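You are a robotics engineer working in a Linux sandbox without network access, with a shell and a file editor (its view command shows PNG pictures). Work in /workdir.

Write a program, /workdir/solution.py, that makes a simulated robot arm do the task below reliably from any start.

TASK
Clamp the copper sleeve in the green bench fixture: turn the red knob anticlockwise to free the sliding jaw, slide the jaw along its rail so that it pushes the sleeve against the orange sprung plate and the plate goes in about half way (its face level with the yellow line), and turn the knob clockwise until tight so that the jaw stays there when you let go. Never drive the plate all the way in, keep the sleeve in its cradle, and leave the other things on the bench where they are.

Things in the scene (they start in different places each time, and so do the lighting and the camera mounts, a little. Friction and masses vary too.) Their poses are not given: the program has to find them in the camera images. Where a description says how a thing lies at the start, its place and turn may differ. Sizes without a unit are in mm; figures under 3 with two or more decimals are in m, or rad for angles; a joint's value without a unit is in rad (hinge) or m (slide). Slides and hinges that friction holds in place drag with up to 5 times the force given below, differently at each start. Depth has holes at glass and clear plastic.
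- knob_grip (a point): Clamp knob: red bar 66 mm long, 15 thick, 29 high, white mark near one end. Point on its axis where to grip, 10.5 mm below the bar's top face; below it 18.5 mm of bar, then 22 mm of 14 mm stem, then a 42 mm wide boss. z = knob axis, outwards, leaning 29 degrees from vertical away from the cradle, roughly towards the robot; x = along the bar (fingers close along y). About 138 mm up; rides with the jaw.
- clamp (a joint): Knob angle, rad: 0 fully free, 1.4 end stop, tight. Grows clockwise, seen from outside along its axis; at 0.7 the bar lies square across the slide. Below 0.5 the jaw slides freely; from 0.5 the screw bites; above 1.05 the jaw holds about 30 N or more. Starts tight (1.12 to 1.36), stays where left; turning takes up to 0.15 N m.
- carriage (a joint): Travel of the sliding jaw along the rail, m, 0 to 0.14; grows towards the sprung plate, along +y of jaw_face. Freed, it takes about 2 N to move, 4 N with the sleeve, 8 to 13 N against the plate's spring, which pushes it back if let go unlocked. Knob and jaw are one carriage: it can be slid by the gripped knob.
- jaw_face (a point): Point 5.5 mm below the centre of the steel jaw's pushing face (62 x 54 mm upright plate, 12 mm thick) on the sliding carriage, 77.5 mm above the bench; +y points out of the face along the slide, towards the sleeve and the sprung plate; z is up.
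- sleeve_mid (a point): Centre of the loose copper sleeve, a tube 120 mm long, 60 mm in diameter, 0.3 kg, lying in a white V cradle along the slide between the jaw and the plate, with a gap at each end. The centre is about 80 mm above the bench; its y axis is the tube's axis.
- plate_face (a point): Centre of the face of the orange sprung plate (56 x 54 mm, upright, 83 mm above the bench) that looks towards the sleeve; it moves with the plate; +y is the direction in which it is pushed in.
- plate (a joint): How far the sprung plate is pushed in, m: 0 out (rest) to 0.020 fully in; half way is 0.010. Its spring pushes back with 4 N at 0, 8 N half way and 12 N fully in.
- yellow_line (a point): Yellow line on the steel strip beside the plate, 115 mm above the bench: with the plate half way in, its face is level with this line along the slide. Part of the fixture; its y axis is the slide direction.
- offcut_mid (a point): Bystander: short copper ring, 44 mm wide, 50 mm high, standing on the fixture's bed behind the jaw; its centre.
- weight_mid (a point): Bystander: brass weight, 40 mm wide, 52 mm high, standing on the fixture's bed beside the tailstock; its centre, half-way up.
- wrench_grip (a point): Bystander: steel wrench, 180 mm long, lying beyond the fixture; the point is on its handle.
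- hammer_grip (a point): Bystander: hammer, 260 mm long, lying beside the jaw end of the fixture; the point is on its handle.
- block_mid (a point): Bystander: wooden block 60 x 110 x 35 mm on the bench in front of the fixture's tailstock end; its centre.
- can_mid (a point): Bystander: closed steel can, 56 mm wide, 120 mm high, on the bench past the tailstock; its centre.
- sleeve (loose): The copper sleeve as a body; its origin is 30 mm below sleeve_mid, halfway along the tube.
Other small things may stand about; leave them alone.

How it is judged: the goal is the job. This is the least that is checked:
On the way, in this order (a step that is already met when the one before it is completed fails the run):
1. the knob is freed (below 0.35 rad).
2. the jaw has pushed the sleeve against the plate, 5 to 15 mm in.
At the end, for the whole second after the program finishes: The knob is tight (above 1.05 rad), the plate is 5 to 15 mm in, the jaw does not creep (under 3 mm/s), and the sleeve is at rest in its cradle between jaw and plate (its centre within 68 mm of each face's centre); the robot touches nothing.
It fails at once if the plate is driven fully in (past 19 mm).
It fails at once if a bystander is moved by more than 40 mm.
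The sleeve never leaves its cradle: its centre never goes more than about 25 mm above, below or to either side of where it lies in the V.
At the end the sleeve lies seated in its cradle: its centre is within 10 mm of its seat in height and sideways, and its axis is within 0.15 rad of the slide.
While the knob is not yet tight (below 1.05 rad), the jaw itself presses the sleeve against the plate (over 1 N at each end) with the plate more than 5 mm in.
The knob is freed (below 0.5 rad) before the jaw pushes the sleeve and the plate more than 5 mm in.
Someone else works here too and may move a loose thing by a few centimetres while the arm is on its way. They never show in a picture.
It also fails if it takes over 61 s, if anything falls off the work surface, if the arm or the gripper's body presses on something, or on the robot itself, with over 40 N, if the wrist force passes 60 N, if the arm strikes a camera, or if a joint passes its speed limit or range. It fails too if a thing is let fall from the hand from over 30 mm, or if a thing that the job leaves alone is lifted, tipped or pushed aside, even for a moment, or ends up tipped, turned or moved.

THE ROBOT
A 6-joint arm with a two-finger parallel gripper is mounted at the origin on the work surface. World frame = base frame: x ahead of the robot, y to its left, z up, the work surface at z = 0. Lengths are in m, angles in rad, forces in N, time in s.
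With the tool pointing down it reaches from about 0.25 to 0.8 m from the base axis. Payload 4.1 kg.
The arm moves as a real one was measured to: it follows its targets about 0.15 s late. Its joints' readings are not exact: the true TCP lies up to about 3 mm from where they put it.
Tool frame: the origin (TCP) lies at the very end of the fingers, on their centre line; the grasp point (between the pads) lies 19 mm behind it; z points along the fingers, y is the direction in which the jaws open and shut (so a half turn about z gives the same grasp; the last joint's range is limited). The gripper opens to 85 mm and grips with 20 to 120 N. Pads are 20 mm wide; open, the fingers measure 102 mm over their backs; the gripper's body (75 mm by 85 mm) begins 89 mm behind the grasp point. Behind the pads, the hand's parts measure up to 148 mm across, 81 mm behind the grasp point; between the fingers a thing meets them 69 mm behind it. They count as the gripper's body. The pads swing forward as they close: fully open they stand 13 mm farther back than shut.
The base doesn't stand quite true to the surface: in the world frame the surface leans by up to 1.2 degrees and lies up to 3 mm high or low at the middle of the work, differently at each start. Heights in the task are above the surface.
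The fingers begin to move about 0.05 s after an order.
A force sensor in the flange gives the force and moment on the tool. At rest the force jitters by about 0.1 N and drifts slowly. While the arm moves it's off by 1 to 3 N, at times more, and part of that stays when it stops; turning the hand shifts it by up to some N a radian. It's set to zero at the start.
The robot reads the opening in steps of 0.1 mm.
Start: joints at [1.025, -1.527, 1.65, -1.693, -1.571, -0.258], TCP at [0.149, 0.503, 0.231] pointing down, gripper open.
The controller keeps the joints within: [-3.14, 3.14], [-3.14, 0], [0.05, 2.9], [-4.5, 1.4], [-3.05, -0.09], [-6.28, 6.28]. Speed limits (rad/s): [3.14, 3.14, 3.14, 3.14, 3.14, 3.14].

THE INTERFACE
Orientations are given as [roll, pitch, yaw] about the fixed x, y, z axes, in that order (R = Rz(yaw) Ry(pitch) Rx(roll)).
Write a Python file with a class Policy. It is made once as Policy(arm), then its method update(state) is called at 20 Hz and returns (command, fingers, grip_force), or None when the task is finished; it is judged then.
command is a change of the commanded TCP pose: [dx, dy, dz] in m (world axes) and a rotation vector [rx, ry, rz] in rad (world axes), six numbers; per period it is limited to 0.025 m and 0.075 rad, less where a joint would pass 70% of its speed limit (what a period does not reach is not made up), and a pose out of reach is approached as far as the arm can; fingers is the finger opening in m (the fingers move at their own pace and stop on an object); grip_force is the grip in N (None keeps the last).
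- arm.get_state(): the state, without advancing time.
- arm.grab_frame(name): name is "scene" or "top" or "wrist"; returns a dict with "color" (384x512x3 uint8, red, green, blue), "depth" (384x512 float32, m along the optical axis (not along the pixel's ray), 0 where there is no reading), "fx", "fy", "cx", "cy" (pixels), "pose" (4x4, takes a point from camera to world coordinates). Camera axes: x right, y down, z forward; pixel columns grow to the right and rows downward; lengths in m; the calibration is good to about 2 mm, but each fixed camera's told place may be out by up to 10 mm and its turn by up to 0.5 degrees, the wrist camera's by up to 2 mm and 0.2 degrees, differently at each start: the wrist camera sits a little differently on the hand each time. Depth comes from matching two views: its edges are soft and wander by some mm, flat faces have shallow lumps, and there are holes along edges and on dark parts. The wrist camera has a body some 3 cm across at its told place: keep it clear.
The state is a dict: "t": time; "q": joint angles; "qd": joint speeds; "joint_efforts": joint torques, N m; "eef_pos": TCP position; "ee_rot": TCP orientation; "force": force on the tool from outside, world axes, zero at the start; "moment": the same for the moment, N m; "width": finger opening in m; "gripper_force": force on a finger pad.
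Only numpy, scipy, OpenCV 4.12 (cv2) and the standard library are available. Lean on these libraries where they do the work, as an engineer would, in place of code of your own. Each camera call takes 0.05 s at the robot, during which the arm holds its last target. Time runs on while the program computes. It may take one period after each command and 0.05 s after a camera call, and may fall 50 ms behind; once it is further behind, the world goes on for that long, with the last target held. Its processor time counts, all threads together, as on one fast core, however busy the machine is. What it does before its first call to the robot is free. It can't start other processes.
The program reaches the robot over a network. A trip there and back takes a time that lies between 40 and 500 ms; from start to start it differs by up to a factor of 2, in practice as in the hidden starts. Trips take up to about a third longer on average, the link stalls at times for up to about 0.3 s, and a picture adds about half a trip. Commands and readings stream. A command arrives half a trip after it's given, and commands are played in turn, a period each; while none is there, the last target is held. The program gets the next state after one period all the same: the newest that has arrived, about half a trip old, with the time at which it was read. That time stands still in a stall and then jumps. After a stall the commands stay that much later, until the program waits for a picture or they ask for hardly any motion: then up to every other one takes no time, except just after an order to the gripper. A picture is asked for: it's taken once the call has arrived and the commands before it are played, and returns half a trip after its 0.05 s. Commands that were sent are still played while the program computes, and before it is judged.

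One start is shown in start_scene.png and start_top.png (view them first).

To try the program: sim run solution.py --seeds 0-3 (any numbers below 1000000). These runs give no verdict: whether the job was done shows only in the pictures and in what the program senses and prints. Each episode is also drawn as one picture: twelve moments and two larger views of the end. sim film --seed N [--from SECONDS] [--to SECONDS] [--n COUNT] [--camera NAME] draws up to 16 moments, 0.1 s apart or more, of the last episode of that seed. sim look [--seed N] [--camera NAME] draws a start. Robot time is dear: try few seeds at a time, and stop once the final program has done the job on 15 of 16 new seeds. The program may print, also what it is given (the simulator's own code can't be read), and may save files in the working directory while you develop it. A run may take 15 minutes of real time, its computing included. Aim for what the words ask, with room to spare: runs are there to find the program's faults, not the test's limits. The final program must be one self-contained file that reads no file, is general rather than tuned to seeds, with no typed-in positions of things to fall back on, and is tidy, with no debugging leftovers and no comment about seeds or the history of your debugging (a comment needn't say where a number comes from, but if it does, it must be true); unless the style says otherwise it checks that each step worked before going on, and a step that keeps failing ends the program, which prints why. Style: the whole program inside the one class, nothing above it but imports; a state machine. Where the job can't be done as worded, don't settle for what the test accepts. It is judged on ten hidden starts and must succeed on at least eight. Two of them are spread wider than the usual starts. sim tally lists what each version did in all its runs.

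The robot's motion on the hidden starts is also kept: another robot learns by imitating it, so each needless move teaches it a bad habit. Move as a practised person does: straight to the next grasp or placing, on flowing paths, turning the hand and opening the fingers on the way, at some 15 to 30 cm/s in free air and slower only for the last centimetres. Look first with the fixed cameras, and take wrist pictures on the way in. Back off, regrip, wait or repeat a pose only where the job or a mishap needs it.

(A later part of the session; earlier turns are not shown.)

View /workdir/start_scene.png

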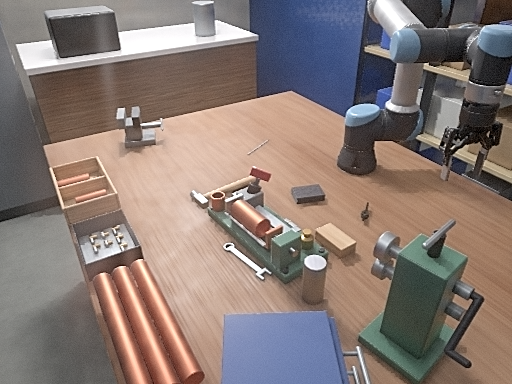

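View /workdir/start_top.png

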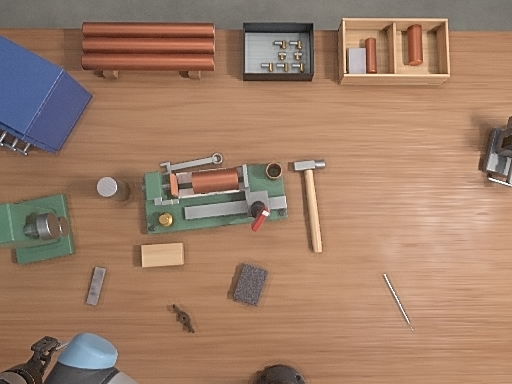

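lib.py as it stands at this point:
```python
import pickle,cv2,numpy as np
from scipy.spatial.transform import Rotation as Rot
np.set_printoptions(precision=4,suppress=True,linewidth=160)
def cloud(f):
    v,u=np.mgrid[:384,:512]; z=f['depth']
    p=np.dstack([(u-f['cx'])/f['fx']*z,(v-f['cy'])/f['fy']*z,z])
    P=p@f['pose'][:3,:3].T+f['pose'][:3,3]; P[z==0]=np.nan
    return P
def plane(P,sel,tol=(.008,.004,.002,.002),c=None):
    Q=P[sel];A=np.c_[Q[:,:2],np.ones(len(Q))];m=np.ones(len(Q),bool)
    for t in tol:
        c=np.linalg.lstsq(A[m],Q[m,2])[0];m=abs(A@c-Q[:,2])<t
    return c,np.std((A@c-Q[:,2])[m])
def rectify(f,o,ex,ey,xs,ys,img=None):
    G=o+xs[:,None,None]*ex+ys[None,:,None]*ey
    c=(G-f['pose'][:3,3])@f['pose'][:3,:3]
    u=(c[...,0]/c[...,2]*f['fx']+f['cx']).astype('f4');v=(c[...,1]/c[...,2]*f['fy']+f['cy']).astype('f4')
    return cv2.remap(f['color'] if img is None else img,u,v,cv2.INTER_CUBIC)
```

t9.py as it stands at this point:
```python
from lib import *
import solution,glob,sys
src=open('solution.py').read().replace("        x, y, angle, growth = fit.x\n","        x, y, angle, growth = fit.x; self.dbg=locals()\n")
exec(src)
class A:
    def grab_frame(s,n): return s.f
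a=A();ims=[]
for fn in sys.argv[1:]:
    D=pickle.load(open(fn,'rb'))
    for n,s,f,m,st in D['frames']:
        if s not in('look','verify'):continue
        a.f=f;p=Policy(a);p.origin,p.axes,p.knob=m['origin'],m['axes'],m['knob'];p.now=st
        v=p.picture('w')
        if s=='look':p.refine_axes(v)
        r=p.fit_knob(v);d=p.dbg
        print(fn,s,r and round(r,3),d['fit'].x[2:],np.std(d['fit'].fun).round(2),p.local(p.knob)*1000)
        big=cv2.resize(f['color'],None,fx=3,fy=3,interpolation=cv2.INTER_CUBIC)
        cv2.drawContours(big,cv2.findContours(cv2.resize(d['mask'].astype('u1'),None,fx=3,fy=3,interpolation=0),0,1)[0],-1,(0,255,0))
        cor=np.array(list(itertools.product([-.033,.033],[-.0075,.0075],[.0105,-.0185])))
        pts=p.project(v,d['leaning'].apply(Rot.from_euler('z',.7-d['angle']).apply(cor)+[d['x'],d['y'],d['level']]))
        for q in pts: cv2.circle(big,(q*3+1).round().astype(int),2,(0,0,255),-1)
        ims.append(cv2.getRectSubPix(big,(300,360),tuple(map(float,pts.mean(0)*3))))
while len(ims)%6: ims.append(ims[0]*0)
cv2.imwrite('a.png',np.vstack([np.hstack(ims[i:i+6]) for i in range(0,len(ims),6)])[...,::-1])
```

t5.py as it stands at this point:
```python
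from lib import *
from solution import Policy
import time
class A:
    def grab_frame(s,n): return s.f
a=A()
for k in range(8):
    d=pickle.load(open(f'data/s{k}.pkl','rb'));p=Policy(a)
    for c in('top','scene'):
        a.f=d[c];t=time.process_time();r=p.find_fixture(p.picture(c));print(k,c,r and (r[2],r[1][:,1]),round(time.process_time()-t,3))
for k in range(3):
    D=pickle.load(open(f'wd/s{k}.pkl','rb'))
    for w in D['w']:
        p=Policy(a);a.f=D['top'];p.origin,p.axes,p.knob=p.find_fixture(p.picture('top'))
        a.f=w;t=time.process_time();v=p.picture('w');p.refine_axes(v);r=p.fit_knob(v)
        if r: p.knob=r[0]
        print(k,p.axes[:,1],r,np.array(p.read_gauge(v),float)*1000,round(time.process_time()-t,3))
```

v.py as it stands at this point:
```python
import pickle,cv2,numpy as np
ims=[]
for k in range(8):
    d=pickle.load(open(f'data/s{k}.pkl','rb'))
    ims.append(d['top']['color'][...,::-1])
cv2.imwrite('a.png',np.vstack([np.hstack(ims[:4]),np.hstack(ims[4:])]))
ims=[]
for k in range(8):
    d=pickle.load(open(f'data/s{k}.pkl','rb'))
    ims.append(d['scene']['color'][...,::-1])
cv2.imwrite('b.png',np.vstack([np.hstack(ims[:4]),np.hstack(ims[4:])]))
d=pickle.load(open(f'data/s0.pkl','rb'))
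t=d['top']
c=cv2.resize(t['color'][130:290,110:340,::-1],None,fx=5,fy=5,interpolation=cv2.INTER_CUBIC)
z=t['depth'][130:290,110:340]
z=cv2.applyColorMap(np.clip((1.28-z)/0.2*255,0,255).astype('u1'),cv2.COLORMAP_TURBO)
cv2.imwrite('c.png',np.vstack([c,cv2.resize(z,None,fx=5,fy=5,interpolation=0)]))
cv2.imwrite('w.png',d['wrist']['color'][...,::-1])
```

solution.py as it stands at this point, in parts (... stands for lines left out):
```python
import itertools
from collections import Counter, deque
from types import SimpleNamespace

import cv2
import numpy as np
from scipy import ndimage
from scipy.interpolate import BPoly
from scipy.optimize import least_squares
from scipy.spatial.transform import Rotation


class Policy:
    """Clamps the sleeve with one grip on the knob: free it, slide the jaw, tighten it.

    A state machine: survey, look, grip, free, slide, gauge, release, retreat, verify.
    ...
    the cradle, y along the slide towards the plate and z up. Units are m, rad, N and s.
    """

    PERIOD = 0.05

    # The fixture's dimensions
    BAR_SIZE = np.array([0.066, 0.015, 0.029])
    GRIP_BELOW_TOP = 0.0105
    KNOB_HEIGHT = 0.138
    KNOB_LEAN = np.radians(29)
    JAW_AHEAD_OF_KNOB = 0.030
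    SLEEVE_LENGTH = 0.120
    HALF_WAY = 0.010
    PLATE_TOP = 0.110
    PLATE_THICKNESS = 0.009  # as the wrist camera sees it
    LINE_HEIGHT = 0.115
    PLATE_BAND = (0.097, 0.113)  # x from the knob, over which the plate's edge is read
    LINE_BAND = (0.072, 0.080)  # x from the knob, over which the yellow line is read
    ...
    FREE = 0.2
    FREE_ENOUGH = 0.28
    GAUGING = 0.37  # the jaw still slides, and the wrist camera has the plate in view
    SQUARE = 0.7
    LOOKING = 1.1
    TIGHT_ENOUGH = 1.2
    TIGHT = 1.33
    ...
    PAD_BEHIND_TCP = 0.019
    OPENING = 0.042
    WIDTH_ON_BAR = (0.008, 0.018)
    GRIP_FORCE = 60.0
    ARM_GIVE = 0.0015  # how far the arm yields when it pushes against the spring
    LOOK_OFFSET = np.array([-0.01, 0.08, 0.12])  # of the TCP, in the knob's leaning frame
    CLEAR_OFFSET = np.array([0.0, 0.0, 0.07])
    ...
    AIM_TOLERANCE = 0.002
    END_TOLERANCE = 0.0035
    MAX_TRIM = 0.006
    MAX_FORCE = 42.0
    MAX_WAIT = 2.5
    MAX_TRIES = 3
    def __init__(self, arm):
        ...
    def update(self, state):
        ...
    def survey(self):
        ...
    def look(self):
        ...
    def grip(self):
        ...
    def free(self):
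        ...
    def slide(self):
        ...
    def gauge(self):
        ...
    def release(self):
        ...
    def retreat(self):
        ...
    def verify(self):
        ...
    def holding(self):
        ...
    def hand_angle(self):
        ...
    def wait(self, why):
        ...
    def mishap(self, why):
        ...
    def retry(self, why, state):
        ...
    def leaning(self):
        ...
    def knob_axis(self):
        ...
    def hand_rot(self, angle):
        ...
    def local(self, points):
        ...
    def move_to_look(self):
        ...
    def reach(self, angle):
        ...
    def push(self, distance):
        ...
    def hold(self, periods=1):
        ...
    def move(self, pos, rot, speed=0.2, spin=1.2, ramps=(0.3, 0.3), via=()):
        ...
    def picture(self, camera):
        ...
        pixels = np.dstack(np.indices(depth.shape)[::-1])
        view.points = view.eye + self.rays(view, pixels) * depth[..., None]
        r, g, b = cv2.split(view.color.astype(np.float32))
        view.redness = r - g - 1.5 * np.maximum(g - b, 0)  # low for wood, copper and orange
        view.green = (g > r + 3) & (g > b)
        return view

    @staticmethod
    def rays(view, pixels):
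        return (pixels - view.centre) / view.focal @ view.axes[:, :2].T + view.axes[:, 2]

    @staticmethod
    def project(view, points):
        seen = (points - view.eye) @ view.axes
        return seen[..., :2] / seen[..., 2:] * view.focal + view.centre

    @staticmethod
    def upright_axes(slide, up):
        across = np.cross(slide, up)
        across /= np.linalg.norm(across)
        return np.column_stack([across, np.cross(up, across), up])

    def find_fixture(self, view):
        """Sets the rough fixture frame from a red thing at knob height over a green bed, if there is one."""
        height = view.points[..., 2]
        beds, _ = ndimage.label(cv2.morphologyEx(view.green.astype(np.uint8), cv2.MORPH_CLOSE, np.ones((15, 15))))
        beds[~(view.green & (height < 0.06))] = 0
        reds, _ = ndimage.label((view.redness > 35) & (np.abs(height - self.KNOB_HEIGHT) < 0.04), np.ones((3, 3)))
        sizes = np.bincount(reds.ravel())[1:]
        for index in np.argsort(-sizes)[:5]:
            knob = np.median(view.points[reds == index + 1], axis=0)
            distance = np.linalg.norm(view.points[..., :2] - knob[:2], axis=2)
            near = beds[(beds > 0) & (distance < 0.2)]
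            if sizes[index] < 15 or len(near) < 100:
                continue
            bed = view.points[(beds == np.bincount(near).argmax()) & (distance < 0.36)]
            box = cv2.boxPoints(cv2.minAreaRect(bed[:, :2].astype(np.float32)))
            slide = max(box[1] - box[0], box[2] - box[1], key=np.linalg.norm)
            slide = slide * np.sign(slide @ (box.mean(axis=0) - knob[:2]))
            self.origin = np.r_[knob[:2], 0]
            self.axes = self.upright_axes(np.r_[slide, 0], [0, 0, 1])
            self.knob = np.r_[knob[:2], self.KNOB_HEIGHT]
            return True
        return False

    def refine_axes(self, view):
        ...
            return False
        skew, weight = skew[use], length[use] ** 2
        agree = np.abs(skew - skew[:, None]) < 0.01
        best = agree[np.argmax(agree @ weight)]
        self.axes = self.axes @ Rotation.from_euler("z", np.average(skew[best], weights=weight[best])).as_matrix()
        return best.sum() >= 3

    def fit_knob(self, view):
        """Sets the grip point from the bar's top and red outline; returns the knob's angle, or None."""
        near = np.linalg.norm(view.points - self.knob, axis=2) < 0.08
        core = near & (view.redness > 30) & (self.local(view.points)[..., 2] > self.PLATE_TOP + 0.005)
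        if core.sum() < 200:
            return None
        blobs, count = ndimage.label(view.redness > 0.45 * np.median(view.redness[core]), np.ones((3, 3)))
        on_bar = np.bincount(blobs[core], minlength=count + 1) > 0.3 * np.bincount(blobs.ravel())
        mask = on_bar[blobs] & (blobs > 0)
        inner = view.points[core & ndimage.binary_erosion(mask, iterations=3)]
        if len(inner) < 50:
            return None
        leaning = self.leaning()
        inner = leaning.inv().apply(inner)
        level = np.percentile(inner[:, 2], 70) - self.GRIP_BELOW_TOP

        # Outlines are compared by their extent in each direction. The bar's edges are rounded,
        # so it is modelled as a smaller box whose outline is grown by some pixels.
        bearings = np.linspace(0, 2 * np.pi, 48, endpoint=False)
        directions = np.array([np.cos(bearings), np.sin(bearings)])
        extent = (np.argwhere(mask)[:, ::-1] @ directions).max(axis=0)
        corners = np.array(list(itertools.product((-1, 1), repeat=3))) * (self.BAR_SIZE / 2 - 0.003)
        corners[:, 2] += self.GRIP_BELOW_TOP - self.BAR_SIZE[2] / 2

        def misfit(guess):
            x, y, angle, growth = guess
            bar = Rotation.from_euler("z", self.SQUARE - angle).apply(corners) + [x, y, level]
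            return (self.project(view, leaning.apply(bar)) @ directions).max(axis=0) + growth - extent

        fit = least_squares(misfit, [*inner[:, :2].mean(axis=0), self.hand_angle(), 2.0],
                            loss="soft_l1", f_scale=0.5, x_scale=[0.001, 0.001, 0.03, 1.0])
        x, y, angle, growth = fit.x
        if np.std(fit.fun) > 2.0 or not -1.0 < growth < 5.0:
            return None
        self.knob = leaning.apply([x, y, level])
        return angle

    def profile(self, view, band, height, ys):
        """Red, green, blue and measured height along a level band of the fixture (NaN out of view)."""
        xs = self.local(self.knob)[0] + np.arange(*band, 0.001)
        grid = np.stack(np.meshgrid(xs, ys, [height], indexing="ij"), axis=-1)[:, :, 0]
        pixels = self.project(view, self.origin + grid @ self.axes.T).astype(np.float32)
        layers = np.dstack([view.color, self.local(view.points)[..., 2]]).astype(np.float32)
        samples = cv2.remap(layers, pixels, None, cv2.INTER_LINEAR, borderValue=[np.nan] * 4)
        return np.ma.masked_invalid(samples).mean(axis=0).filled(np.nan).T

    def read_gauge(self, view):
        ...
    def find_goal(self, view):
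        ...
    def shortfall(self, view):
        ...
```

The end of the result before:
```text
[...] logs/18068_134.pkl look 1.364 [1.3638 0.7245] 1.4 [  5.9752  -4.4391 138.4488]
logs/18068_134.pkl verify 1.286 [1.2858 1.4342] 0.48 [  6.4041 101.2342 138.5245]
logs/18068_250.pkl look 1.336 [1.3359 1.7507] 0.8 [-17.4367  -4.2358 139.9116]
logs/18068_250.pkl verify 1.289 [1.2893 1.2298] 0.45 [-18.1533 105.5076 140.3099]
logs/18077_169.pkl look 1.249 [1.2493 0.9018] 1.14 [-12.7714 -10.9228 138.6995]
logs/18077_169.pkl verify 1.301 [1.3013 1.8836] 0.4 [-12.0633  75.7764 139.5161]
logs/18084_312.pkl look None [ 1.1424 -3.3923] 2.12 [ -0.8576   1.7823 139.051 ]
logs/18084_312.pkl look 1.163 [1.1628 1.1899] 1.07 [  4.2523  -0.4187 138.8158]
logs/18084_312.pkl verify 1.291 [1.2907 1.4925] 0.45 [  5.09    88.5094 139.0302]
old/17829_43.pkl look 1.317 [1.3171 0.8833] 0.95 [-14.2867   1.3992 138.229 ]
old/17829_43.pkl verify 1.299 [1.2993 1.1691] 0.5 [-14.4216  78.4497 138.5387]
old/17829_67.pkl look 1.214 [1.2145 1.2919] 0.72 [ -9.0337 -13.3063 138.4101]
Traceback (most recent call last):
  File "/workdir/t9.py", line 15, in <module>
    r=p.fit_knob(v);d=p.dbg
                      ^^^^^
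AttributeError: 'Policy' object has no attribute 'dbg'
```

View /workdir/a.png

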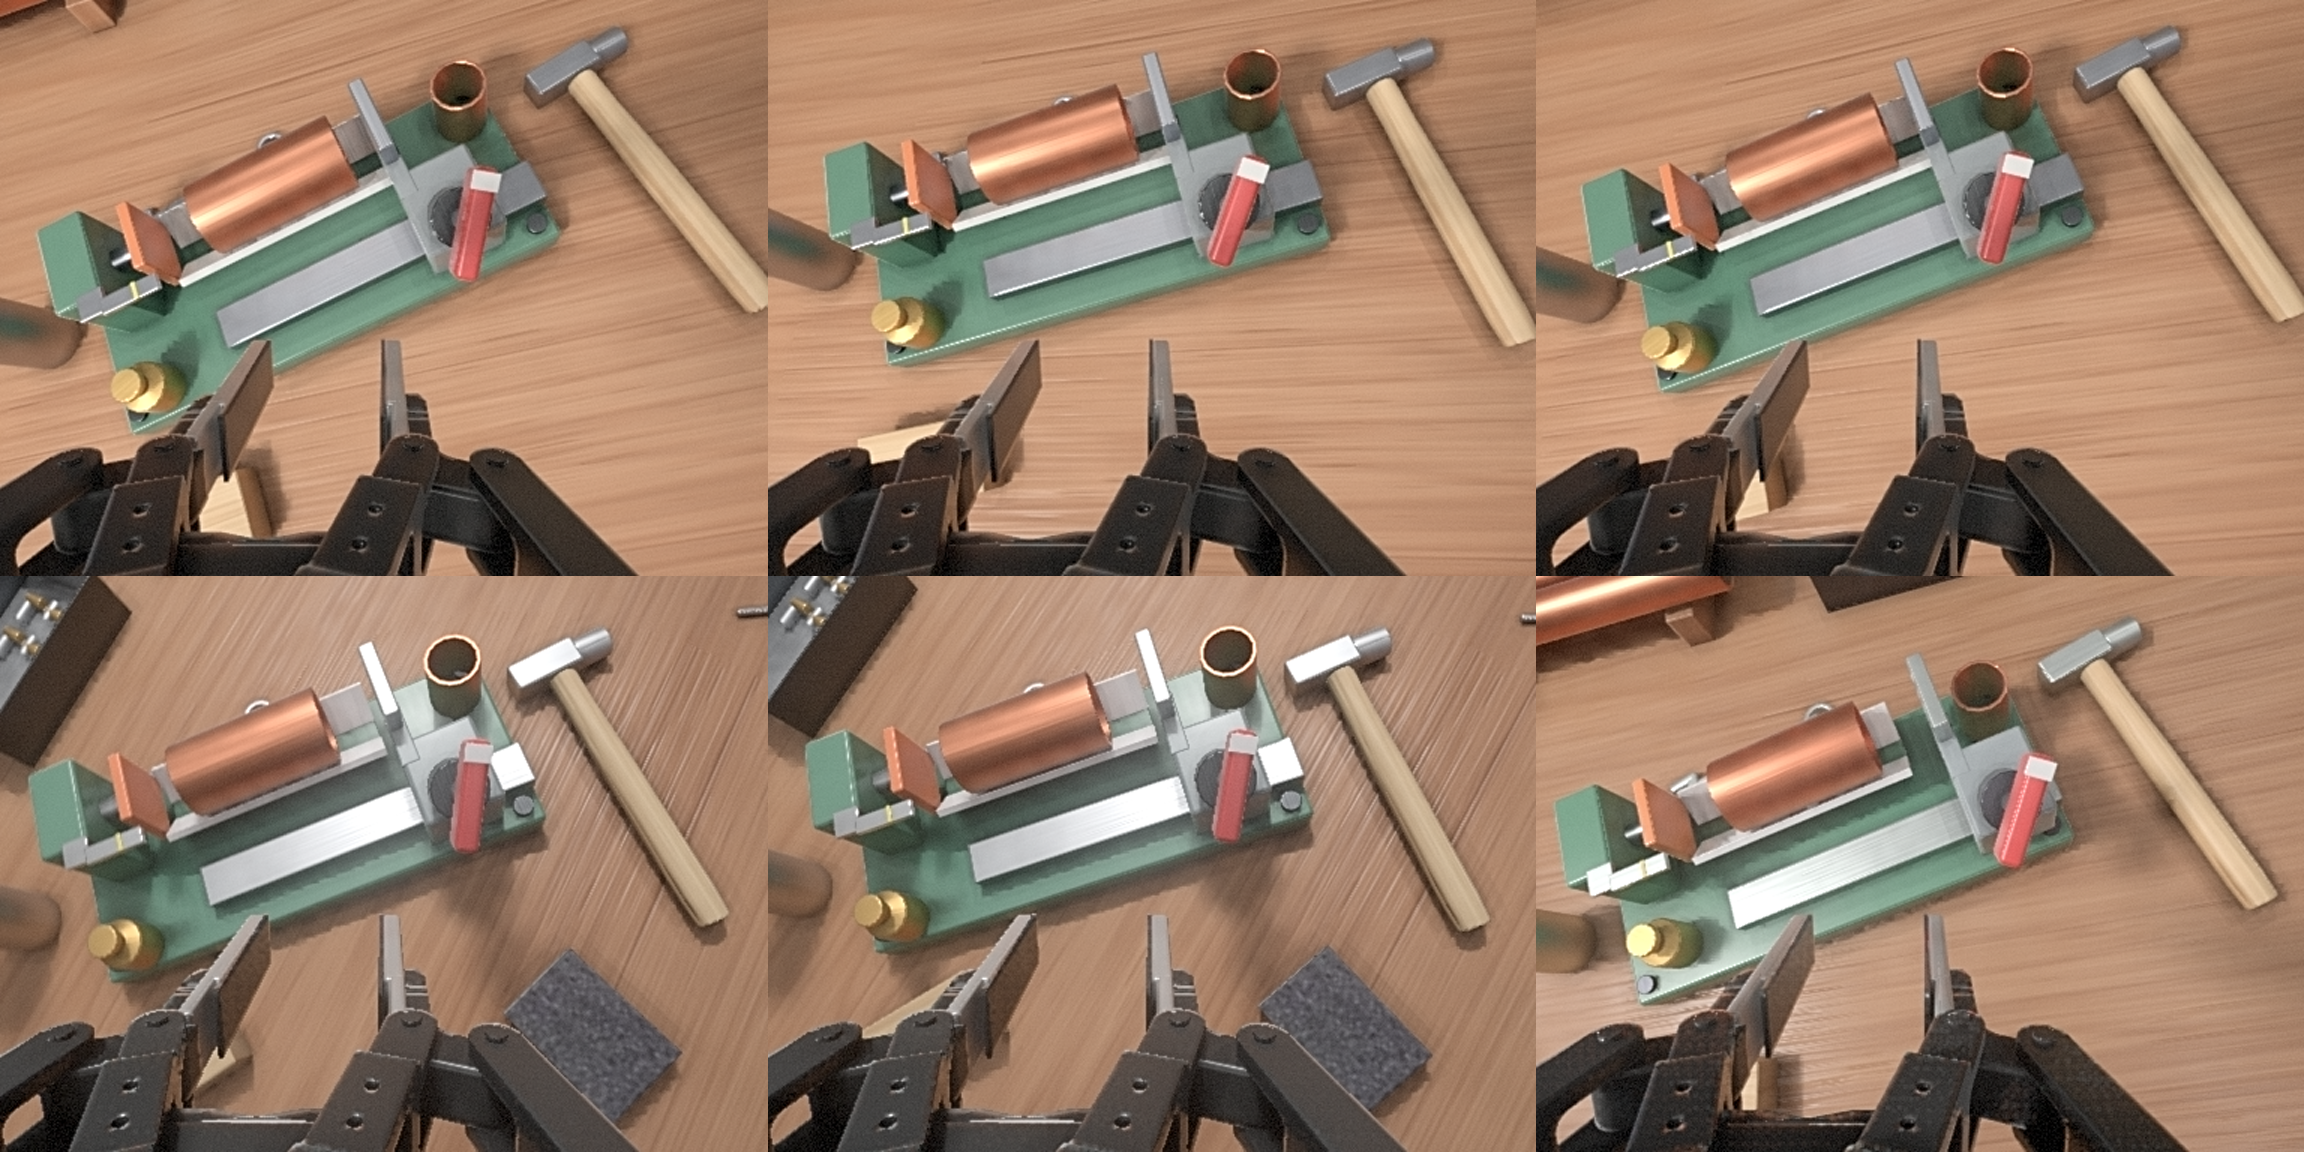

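```bash
cd /workdir; python3 - <<'E'
s=open('solution.py').read()
a=s.index("    def fit_knob");b=s.index("    def profile")
s=s[:a]+'''    def fit_knob(self, view):
        """Sets the grip point from the bar's top and red outline; returns the knob's angle, or None."""
        near = np.linalg.norm(view.points - self.knob, axis=2) < 0.08
        raised = near & (self.local(view.points)[..., 2] > self.PLATE_TOP + 0.005)
        core = raised & (view.redness > 30)
        if core.sum() < 200:
            return None
        blobs, _ = ndimage.label(view.redness > 0.45 * np.median(view.redness[core]), np.ones((3, 3)))
        red = blobs == np.bincount(blobs[core]).argmax()
        contours, _ = cv2.findContours(red.astype(np.uint8), cv2.RETR_EXTERNAL, cv2.CHAIN_APPROX_NONE)
        outline = np.vstack(contours)[:, 0]

        # Depth gives the level of the top face and a first guess at the bar's place and turn.
        leaning = self.leaning()
        points = leaning.inv().apply(view.points[raised])
        bar = points[core[raised]]
        top = np.percentile(bar[:, 2], 80)
        on_top = (np.abs(points[:, 2] - top) < 0.006) & (np.linalg.norm(points - bar.mean(axis=0), axis=1) < 0.05)
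        dx, dy, x, y = cv2.fitLine(points[on_top, :2].astype(np.float32), cv2.DIST_L2, 0, 0.01, 0.01).ravel()
        level = top - self.GRIP_BELOW_TOP

        # A bevelled box is fitted to the outline. The robust loss ignores the white mark's notch.
        signs = np.array(list(itertools.product((-1, 1), repeat=3)))
        corners = (signs[:, None] * (self.BAR_SIZE / 2 - self.BAR_BEVEL * (1 - np.eye(3)))).reshape(-1, 3)
        corners[:, 2] += self.GRIP_BELOW_TOP - self.BAR_SIZE[2] / 2

        def misfit(guess):
            x, y, turn, blur = guess
            box = leaning.apply(Rotation.from_euler("z", turn).apply(corners) + [x, y, level])
            sides = ConvexHull(self.project(view, box)).equations
            return (outline @ sides[:, :2].T + sides[:, 2]).max(axis=1) - blur

        fit = least_squares(misfit, [x, y, np.arctan(dy / dx), 0.0], loss="cauchy", f_scale=0.7,
                            x_scale=[0.001, 0.001, 0.03, 1.0], ftol=1e-4, max_nfev=40)
        x, y, turn, blur = fit.x
        if np.mean(np.abs(fit.fun) < 1.5) < 0.55 or abs(blur) > 3.0:
            return None
        self.knob = leaning.apply([x, y, level])
        return self.SQUARE - turn

'''+s[b:]
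s=s.replace("from scipy.spatial.transform","from scipy.spatial import ConvexHull\nfrom scipy.spatial.transform")
s=s.replace("    GRIP_BELOW_TOP =","    BAR_BEVEL = 0.002\n    GRIP_BELOW_TOP =")
open('solution.py','w').write(s)
E
cat > t9.py <<'E'
from lib import *
import glob,sys,time
src=open('solution.py').read().replace("        x, y, turn, blur = fit.x\n","        g0=(x,y,np.arctan(dy/dx));x, y, turn, blur = fit.x; self.dbg=locals()\n")
exec(src)
class A:
    def grab_frame(s,n): return s.f
a=A();ims=[];items=[]
for fn in sys.argv[1:]:
    items+=[(fn,)+x for x in pickle.load(open(fn,'rb'))['frames'] if x[1] in('look','verify')]
for k in range(3):
    D=pickle.load(open(f'wd/s{k}.pkl','rb'))
    for w in D['w'][:3]: items.append((k,'','look',w,dict(origin=D['k']*[1,1,0],axes=D['F'],knob=D['k']),w['state']))
for fn,n,s,f,m,st in items:
        a.f=f;p=Policy(a);p.origin,p.axes,p.knob=m['origin'],m['axes'],m['knob'];p.now=st
        v=p.picture('w')
        if s=='look':p.refine_axes(v)
        t=time.process_time();r=p.fit_knob(v);t=time.process_time()-t;d=p.dbg
        print(fn,s,r and round(r,3),'blur %.2f inl %.2f t %.3f'%(d['blur'],np.mean(abs(d['fit'].fun)<1.5),t),(p.local(p.knob)*1000).round(1),((d['fit'].x[:3]-d['g0'])*1000).round(1),d['fit'].nfev)
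        big=cv2.resize(f['color'],None,fx=3,fy=3,interpolation=cv2.INTER_CUBIC)
        for q in d['outline']: big[q[1]*3+1,q[0]*3+1]=(0,255,0)
        pts=p.project(v,d['leaning'].apply(Rot.from_euler('z',d['turn']).apply(d['corners'])+[d['x'],d['y'],d['level']]))
        cv2.polylines(big,[cv2.convexHull((pts*3+1).round().astype(int))],True,(0,0,255))
        ims.append(cv2.getRectSubPix(big,(240,330),tuple(map(float,(pts.mean(0)*3).round()+.5))))
while len(ims)%8: ims.append(ims[0]*0)
cv2.imwrite('a.png',np.vstack([np.hstack(ims[i:i+8]) for i in range(0,len(ims),8)])[...,::-1])
E
OMP_NUM_THREADS=1 python3 t9.py logs/*
```

View /workdir/a.png

```text
logs/18060_665.pkl look 1.305 blur -1.67 inl 0.88 t 0.015 [ -8.4   2.2 138.7] [ -2.2  -0.4 -10.2] 11
logs/18060_665.pkl look 1.308 blur -1.56 inl 0.90 t 0.017 [  2.3  -2.9 139. ] [-1.9 -0.1  7.6] 11
logs/18060_665.pkl look 1.311 blur -1.57 inl 0.89 t 0.015 [  3.7  -2.7 139.2] [-1.  -0.6  9. ] 11
logs/18066_223.pkl look 1.197 blur -2.22 inl 0.90 t 0.015 [ -6.   -7.6 139.2] [-3.2 -0.9  6.5] 14
logs/18066_223.pkl verify 1.304 blur -1.23 inl 0.87 t 0.014 [ -4.9  87.2 140.1] [-1.9  2.1  1.7] 10
logs/18068_134.pkl look 1.344 blur -1.65 inl 0.90 t 0.015 [  6.6  -4.6 138.8] [-1.7 -0.9 10.4] 12
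logs/18068_134.pkl verify 1.306 blur -1.25 inl 0.87 t 0.015 [  7.  100.4 138.9] [ -1.9   2.2 -11.4] 10
logs/18068_250.pkl look 1.341 blur -1.29 inl 0.85 t 0.016 [-17.5  -3.8 139.9] [-1.7 -0.3  7.9] 10
logs/18068_250.pkl verify 1.305 blur -1.69 inl 0.90 t 0.016 [-17.6 105.  140.6] [-2.   3.  17.4] 12
logs/18077_169.pkl look 1.248 blur -2.02 inl 0.87 t 0.014 [-12.5 -11.1 138.8] [-3.8 -0.1 -6.9] 10
logs/18077_169.pkl verify 1.311 blur -1.50 inl 0.90 t 0.014 [-11.4  75.6 139.9] [ -2.    2.6 -10.4] 10
logs/18084_312.pkl look 1.15 blur -1.71 inl 0.89 t 0.013 [ -5.7   0.5 139. ] [-2.2 -0.4 -7.7] 9
logs/18084_312.pkl look 1.15 blur -1.53 inl 0.90 t 0.015 [  4.8  -0.6 139.2] [-1.4 -0.7  9.4] 10
logs/18084_312.pkl verify 1.291 blur -2.05 inl 0.90 t 0.014 [  5.5  88.9 139.2] [-0.9  2.7 17.3] 10
0 look 1.287 blur -1.32 inl 0.86 t 0.016 [-17.7  -2.2 139.6] [-3.1  0.6  1.9] 11
0 look 1.29 blur -1.43 inl 0.89 t 0.017 [-18.1  -1.4 140.1] [ -3.4   1.7 -22.3] 10
0 look 1.29 blur -1.32 inl 0.91 t 0.015 [-17.7  -0.8 140.1] [-2.9  2.4 21.8] 13
1 look 1.225 blur -1.42 inl 0.84 t 0.017 [ -7.7 -14.7 138.1] [-2.7 -0.6 27.2] 12
1 look 1.232 blur -1.23 inl 0.89 t 0.016 [ -7.4 -14.7 138.7] [-2.4  0.5 -6.6] 14
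1 look 1.212 blur -0.96 inl 0.90 t 0.017 [ -7.2 -14.3 138.8] [-3.1  2.5 17.5] 11
2 look 1.326 blur -1.63 inl 0.84 t 0.016 [-11.7   0.5 138.6] [-3.2  0.5  5.8] 10
2 look 1.327 blur -1.49 inl 0.90 t 0.016 [-11.8   0.9 138.9] [-3.3  2.  17.9] 10
2 look 1.323 blur -1.18 inl 0.89 t 0.015 [-11.7   1.  139.2] [-2.4  2.3 29.6] 11
```

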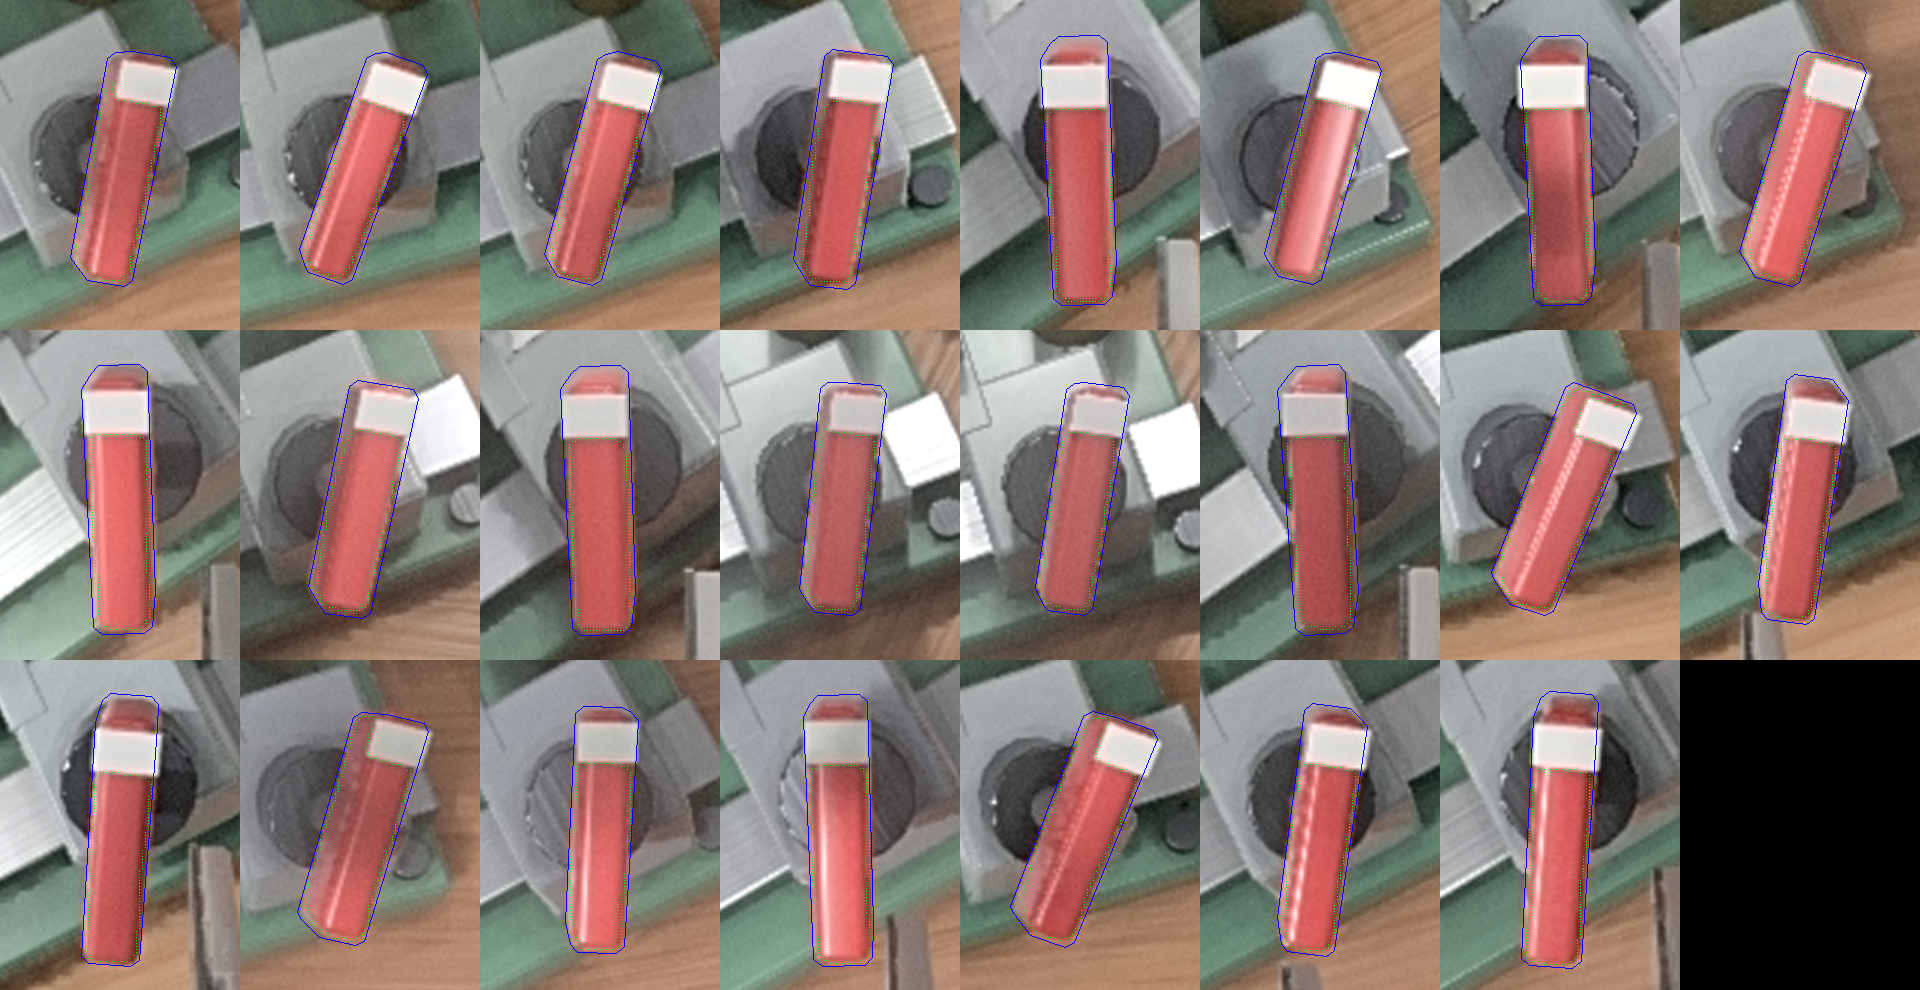

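```bash
cd /workdir; python3 - <<'E'
s=open('solution.py').read()
s=s.replace("abs(blur) > 3.0","abs(blur) > 4.0")
s=s.replace("""        blobs, _ = ndimage.label(view.redness > 0.45 * np.median(view.redness[core]), np.ones((3, 3)))
        red = blobs == np.bincount(blobs[core]).argmax()
""","""        blobs = self.blobs(view.redness > 0.45 * np.median(view.redness[core]), gap=5)
        red = blobs == np.bincount(blobs[core]).argmax()
""")
s=s.replace("""        beds, _ = ndimage.label(cv2.morphologyEx(view.green.astype(np.uint8), cv2.MORPH_CLOSE, np.ones((15, 15))))
""","""        beds = self.blobs(view.green, gap=15)
""")
s=s.replace("""        reds, _ = ndimage.label((view.redness > 35) & (np.abs(height - self.KNOB_HEIGHT) < 0.04), np.ones((3, 3)))
        sizes""","""        red = (view.redness > 35) & (np.abs(height - self.KNOB_HEIGHT) < 0.04)
        reds = self.blobs(red, gap=3) * red
        sizes""")
s=s.replace("""    @staticmethod
    def upright_axes""",'''    @staticmethod
    def blobs(mask, gap):
        """Labels the mask's connected parts, bridging gaps of less than so many pixels."""
        closed = cv2.morphologyEx(mask.astype(np.uint8), cv2.MORPH_CLOSE, np.ones((gap, gap), np.uint8))
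        return cv2.connectedComponents(closed)[1]

    @staticmethod
    def upright_axes''')
open('solution.py','w').write(s)
E
mkdir -p tops; cat > cap3.py <<'E'
import pickle,time
class Policy:
    def __init__(s, arm): s.arm=arm
    def update(s, st):
        f=s.arm.grab_frame('top');n='%d'%(abs(f['pose'][0,3])*1e9%1e6);print(n)
        pickle.dump(f,open('/workdir/tops/%s.pkl'%n,'wb'))
E
sim run cap3.py --seeds 100-131 > tops.txt; cat > t10.py <<'E'
from lib import *
from solution import Policy
import re
class A:
    def grab_frame(s,n): return s.f
a=A();ims=[]
for seed,n in re.findall(r'seed (\d+): ran.*?printed:\s+(\d+)',open('tops.txt').read(),re.S):
    a.f=pickle.load(open(f'tops/{n}.pkl','rb'));p=Policy(a);v=p.picture('top');r=p.find_fixture(v);im=a.f['color'].copy()
    if r:
        q=p.project(v,np.array([p.knob,p.knob+p.axes[:,1]*.3])).astype(int);cv2.line(im,q[0],q[1],(0,0,255));cv2.circle(im,q[0],3,(0,255,255),1)
        print(seed,p.knob[:2],round(np.arctan2(-p.axes[0,1],p.axes[1,1]),2))
    else: print(seed,'NONE')
    im=im[60:320,70:420].copy();cv2.putText(im,seed,(5,20),0,.6,(255,255,255),2);ims.append(im)
while len(ims)%6: ims.append(ims[0]*0)
cv2.imwrite('a.png',np.vstack([np.hstack(ims[i:i+6]) for i in range(0,len(ims),6)])[...,::-1])
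E
python3 t10.py
```

View /workdir/a.png

```text
100 [ 0.4457 -0.0022] -0.2
101 [ 0.5073 -0.148 ] 0.1
102 [ 0.5215 -0.013 ] 0.25
103 [ 0.48   -0.0288] 0.12
104 [ 0.4195 -0.0525] -0.38
105 [0.5332 0.0712] -0.13
106 [ 0.5529 -0.0944] 0.16
107 [ 0.4745 -0.1399] -0.39
108 [ 0.4822 -0.1034] -0.1
109 [0.4423 0.1089] -0.03
110 [ 0.5792 -0.0525] 0.33
111 [ 0.4523 -0.1294] 0.01
112 [0.4348 0.0604] -0.12
113 [ 0.4698 -0.178 ] -0.27
114 [ 0.5364 -0.041 ] 0.64
115 [ 0.5383 -0.0941] 0.04
116 [0.5328 0.0407] 0.38
117 [ 0.5159 -0.0239] 0.3
118 [ 0.445  -0.0268] -0.15
119 [ 0.4833 -0.0237] -0.3
120 [ 0.5436 -0.1691] -0.19
121 [ 0.5907 -0.0136] 0.13
122 [ 0.5024 -0.0417] -0.24
123 [ 0.5425 -0.1983] -0.29
124 [ 0.541 -0.09 ] 0.03
125 [ 0.4477 -0.0598] -0.36
126 [0.4985 0.012 ] 0.02
127 [ 0.5837 -0.0119] 0.43
128 [ 0.5806 -0.0287] -0.54
129 [ 0.5066 -0.1741] 0.4
130 [ 0.5084 -0.0004] 0.37
131 [ 0.4375 -0.0019] -0.22
```

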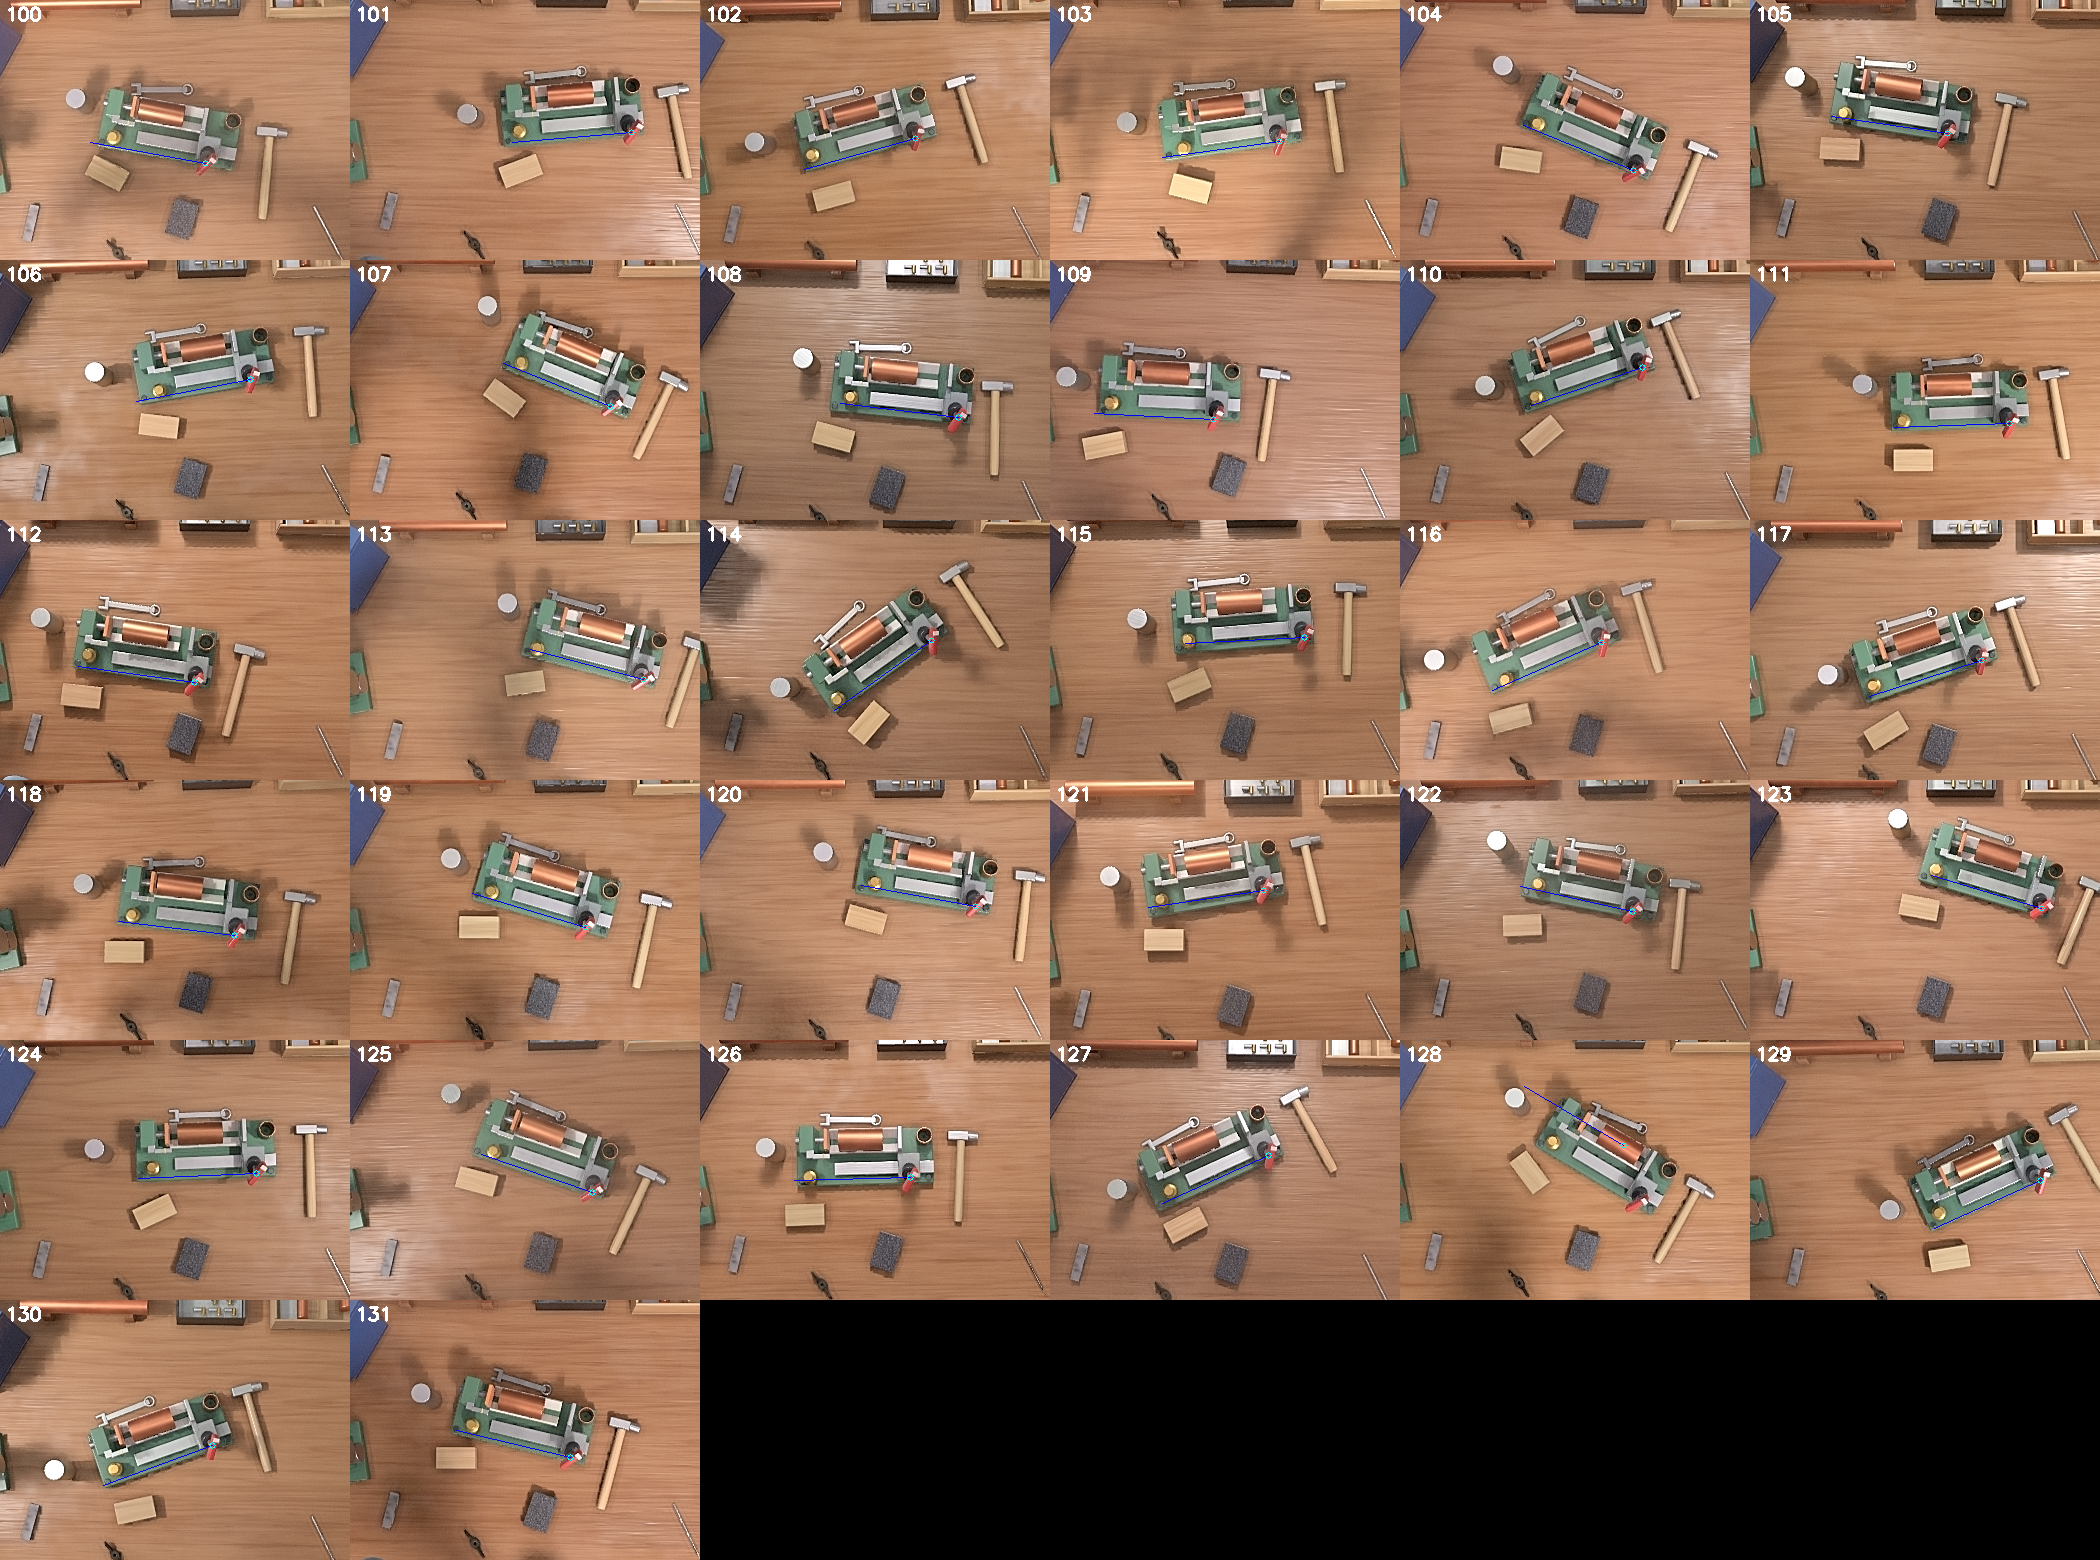

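```bash
cd /workdir; cat > t11.py <<'E'
from lib import *
from solution import Policy
import re,glob
class A:
    def grab_frame(s,n): return s.f
a=A()
fr=[(s,pickle.load(open(f'tops/{n}.pkl','rb'))) for s,n in re.findall(r'seed (\d+): ran.*?printed:\s+(\d+)',open('tops.txt').read(),re.S)]
for k in range(8):
    d=pickle.load(open(f'data/s{k}.pkl','rb'));fr+=[(k,d['top']),('sc%d'%k,d['scene'])]
for s,f in fr:
    a.f=f;p=Policy(a);v=p.picture('t');h=v.points[...,2]
    red=(v.redness>35)&(abs(h-.138)<.04);reds=p.blobs(red,3)*red;sz=np.bincount(reds.ravel())[1:]
    c=v.color.astype(float);hue=(c[...,1]-c[...,2])/np.maximum(c[...,0]-c[...,2],1)
    print(s,[(int(sz[i]),int(np.percentile(v.redness[reds==i+1],80)),round(float(np.median(hue[reds==i+1])),2)) for i in np.argsort(-sz)[:4] if sz[i]>8])
E
python3 t11.py
```

```text
100 [(113, 80, 0.08)]
101 [(176, 103, 0.04), (41, 36, 0.28)]
102 [(80, 80, 0.06), (14, 46, 0.1)]
103 [(134, 94, 0.08)]
104 [(134, 105, 0.02)]
105 [(122, 104, 0.03), (9, 36, 0.24)]
106 [(146, 109, 0.02)]
107 [(97, 74, 0.05), (9, 39, 0.07)]
108 [(86, 114, -0.01)]
109 [(91, 123, 0.02), (29, 63, -0.02)]
110 [(157, 108, 0.03)]
111 [(108, 114, 0.04)]
112 [(163, 109, 0.04)]
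113 [(115, 74, 0.05)]
114 [(178, 100, 0.03)]
115 [(170, 93, 0.03)]
116 [(159, 109, 0.06)]
117 [(129, 96, 0.04)]
118 [(120, 107, 0.03)]
119 [(139, 116, 0.04)]
120 [(149, 95, 0.02)]
121 [(168, 103, 0.05)]
122 [(149, 94, 0.06)]
123 [(182, 140, 0.01)]
124 [(150, 101, 0.05)]
125 [(138, 91, 0.06)]
126 [(133, 106, 0.02)]
127 [(157, 103, 0.02)]
128 [(162, 36, 0.28), (144, 114, 0.03)]
129 [(149, 79, 0.04)]
130 [(159, 108, 0.03)]
131 [(120, 112, 0.04)]
0 [(150, 114, 0.03), (29, 37, 0.27), (13, 38, 0.26)]
sc0 [(118, 110, 0.02)]
1 [(125, 95, 0.02)]
sc1 [(119, 109, 0.03)]
2 [(109, 74, 0.05)]
sc2 [(72, 65, 0.09)]
3 [(144, 120, 0.02)]
sc3 [(79, 131, 0.02)]
4 [(135, 104, 0.04)]
sc4 [(98, 108, 0.02)]
5 [(126, 108, 0.03)]
sc5 [(103, 122, 0.02)]
6 [(178, 133, 0.01)]
sc6 [(90, 122, 0.02)]
7 [(135, 83, 0.06)]
sc7 [(105, 71, 0.07)]
```

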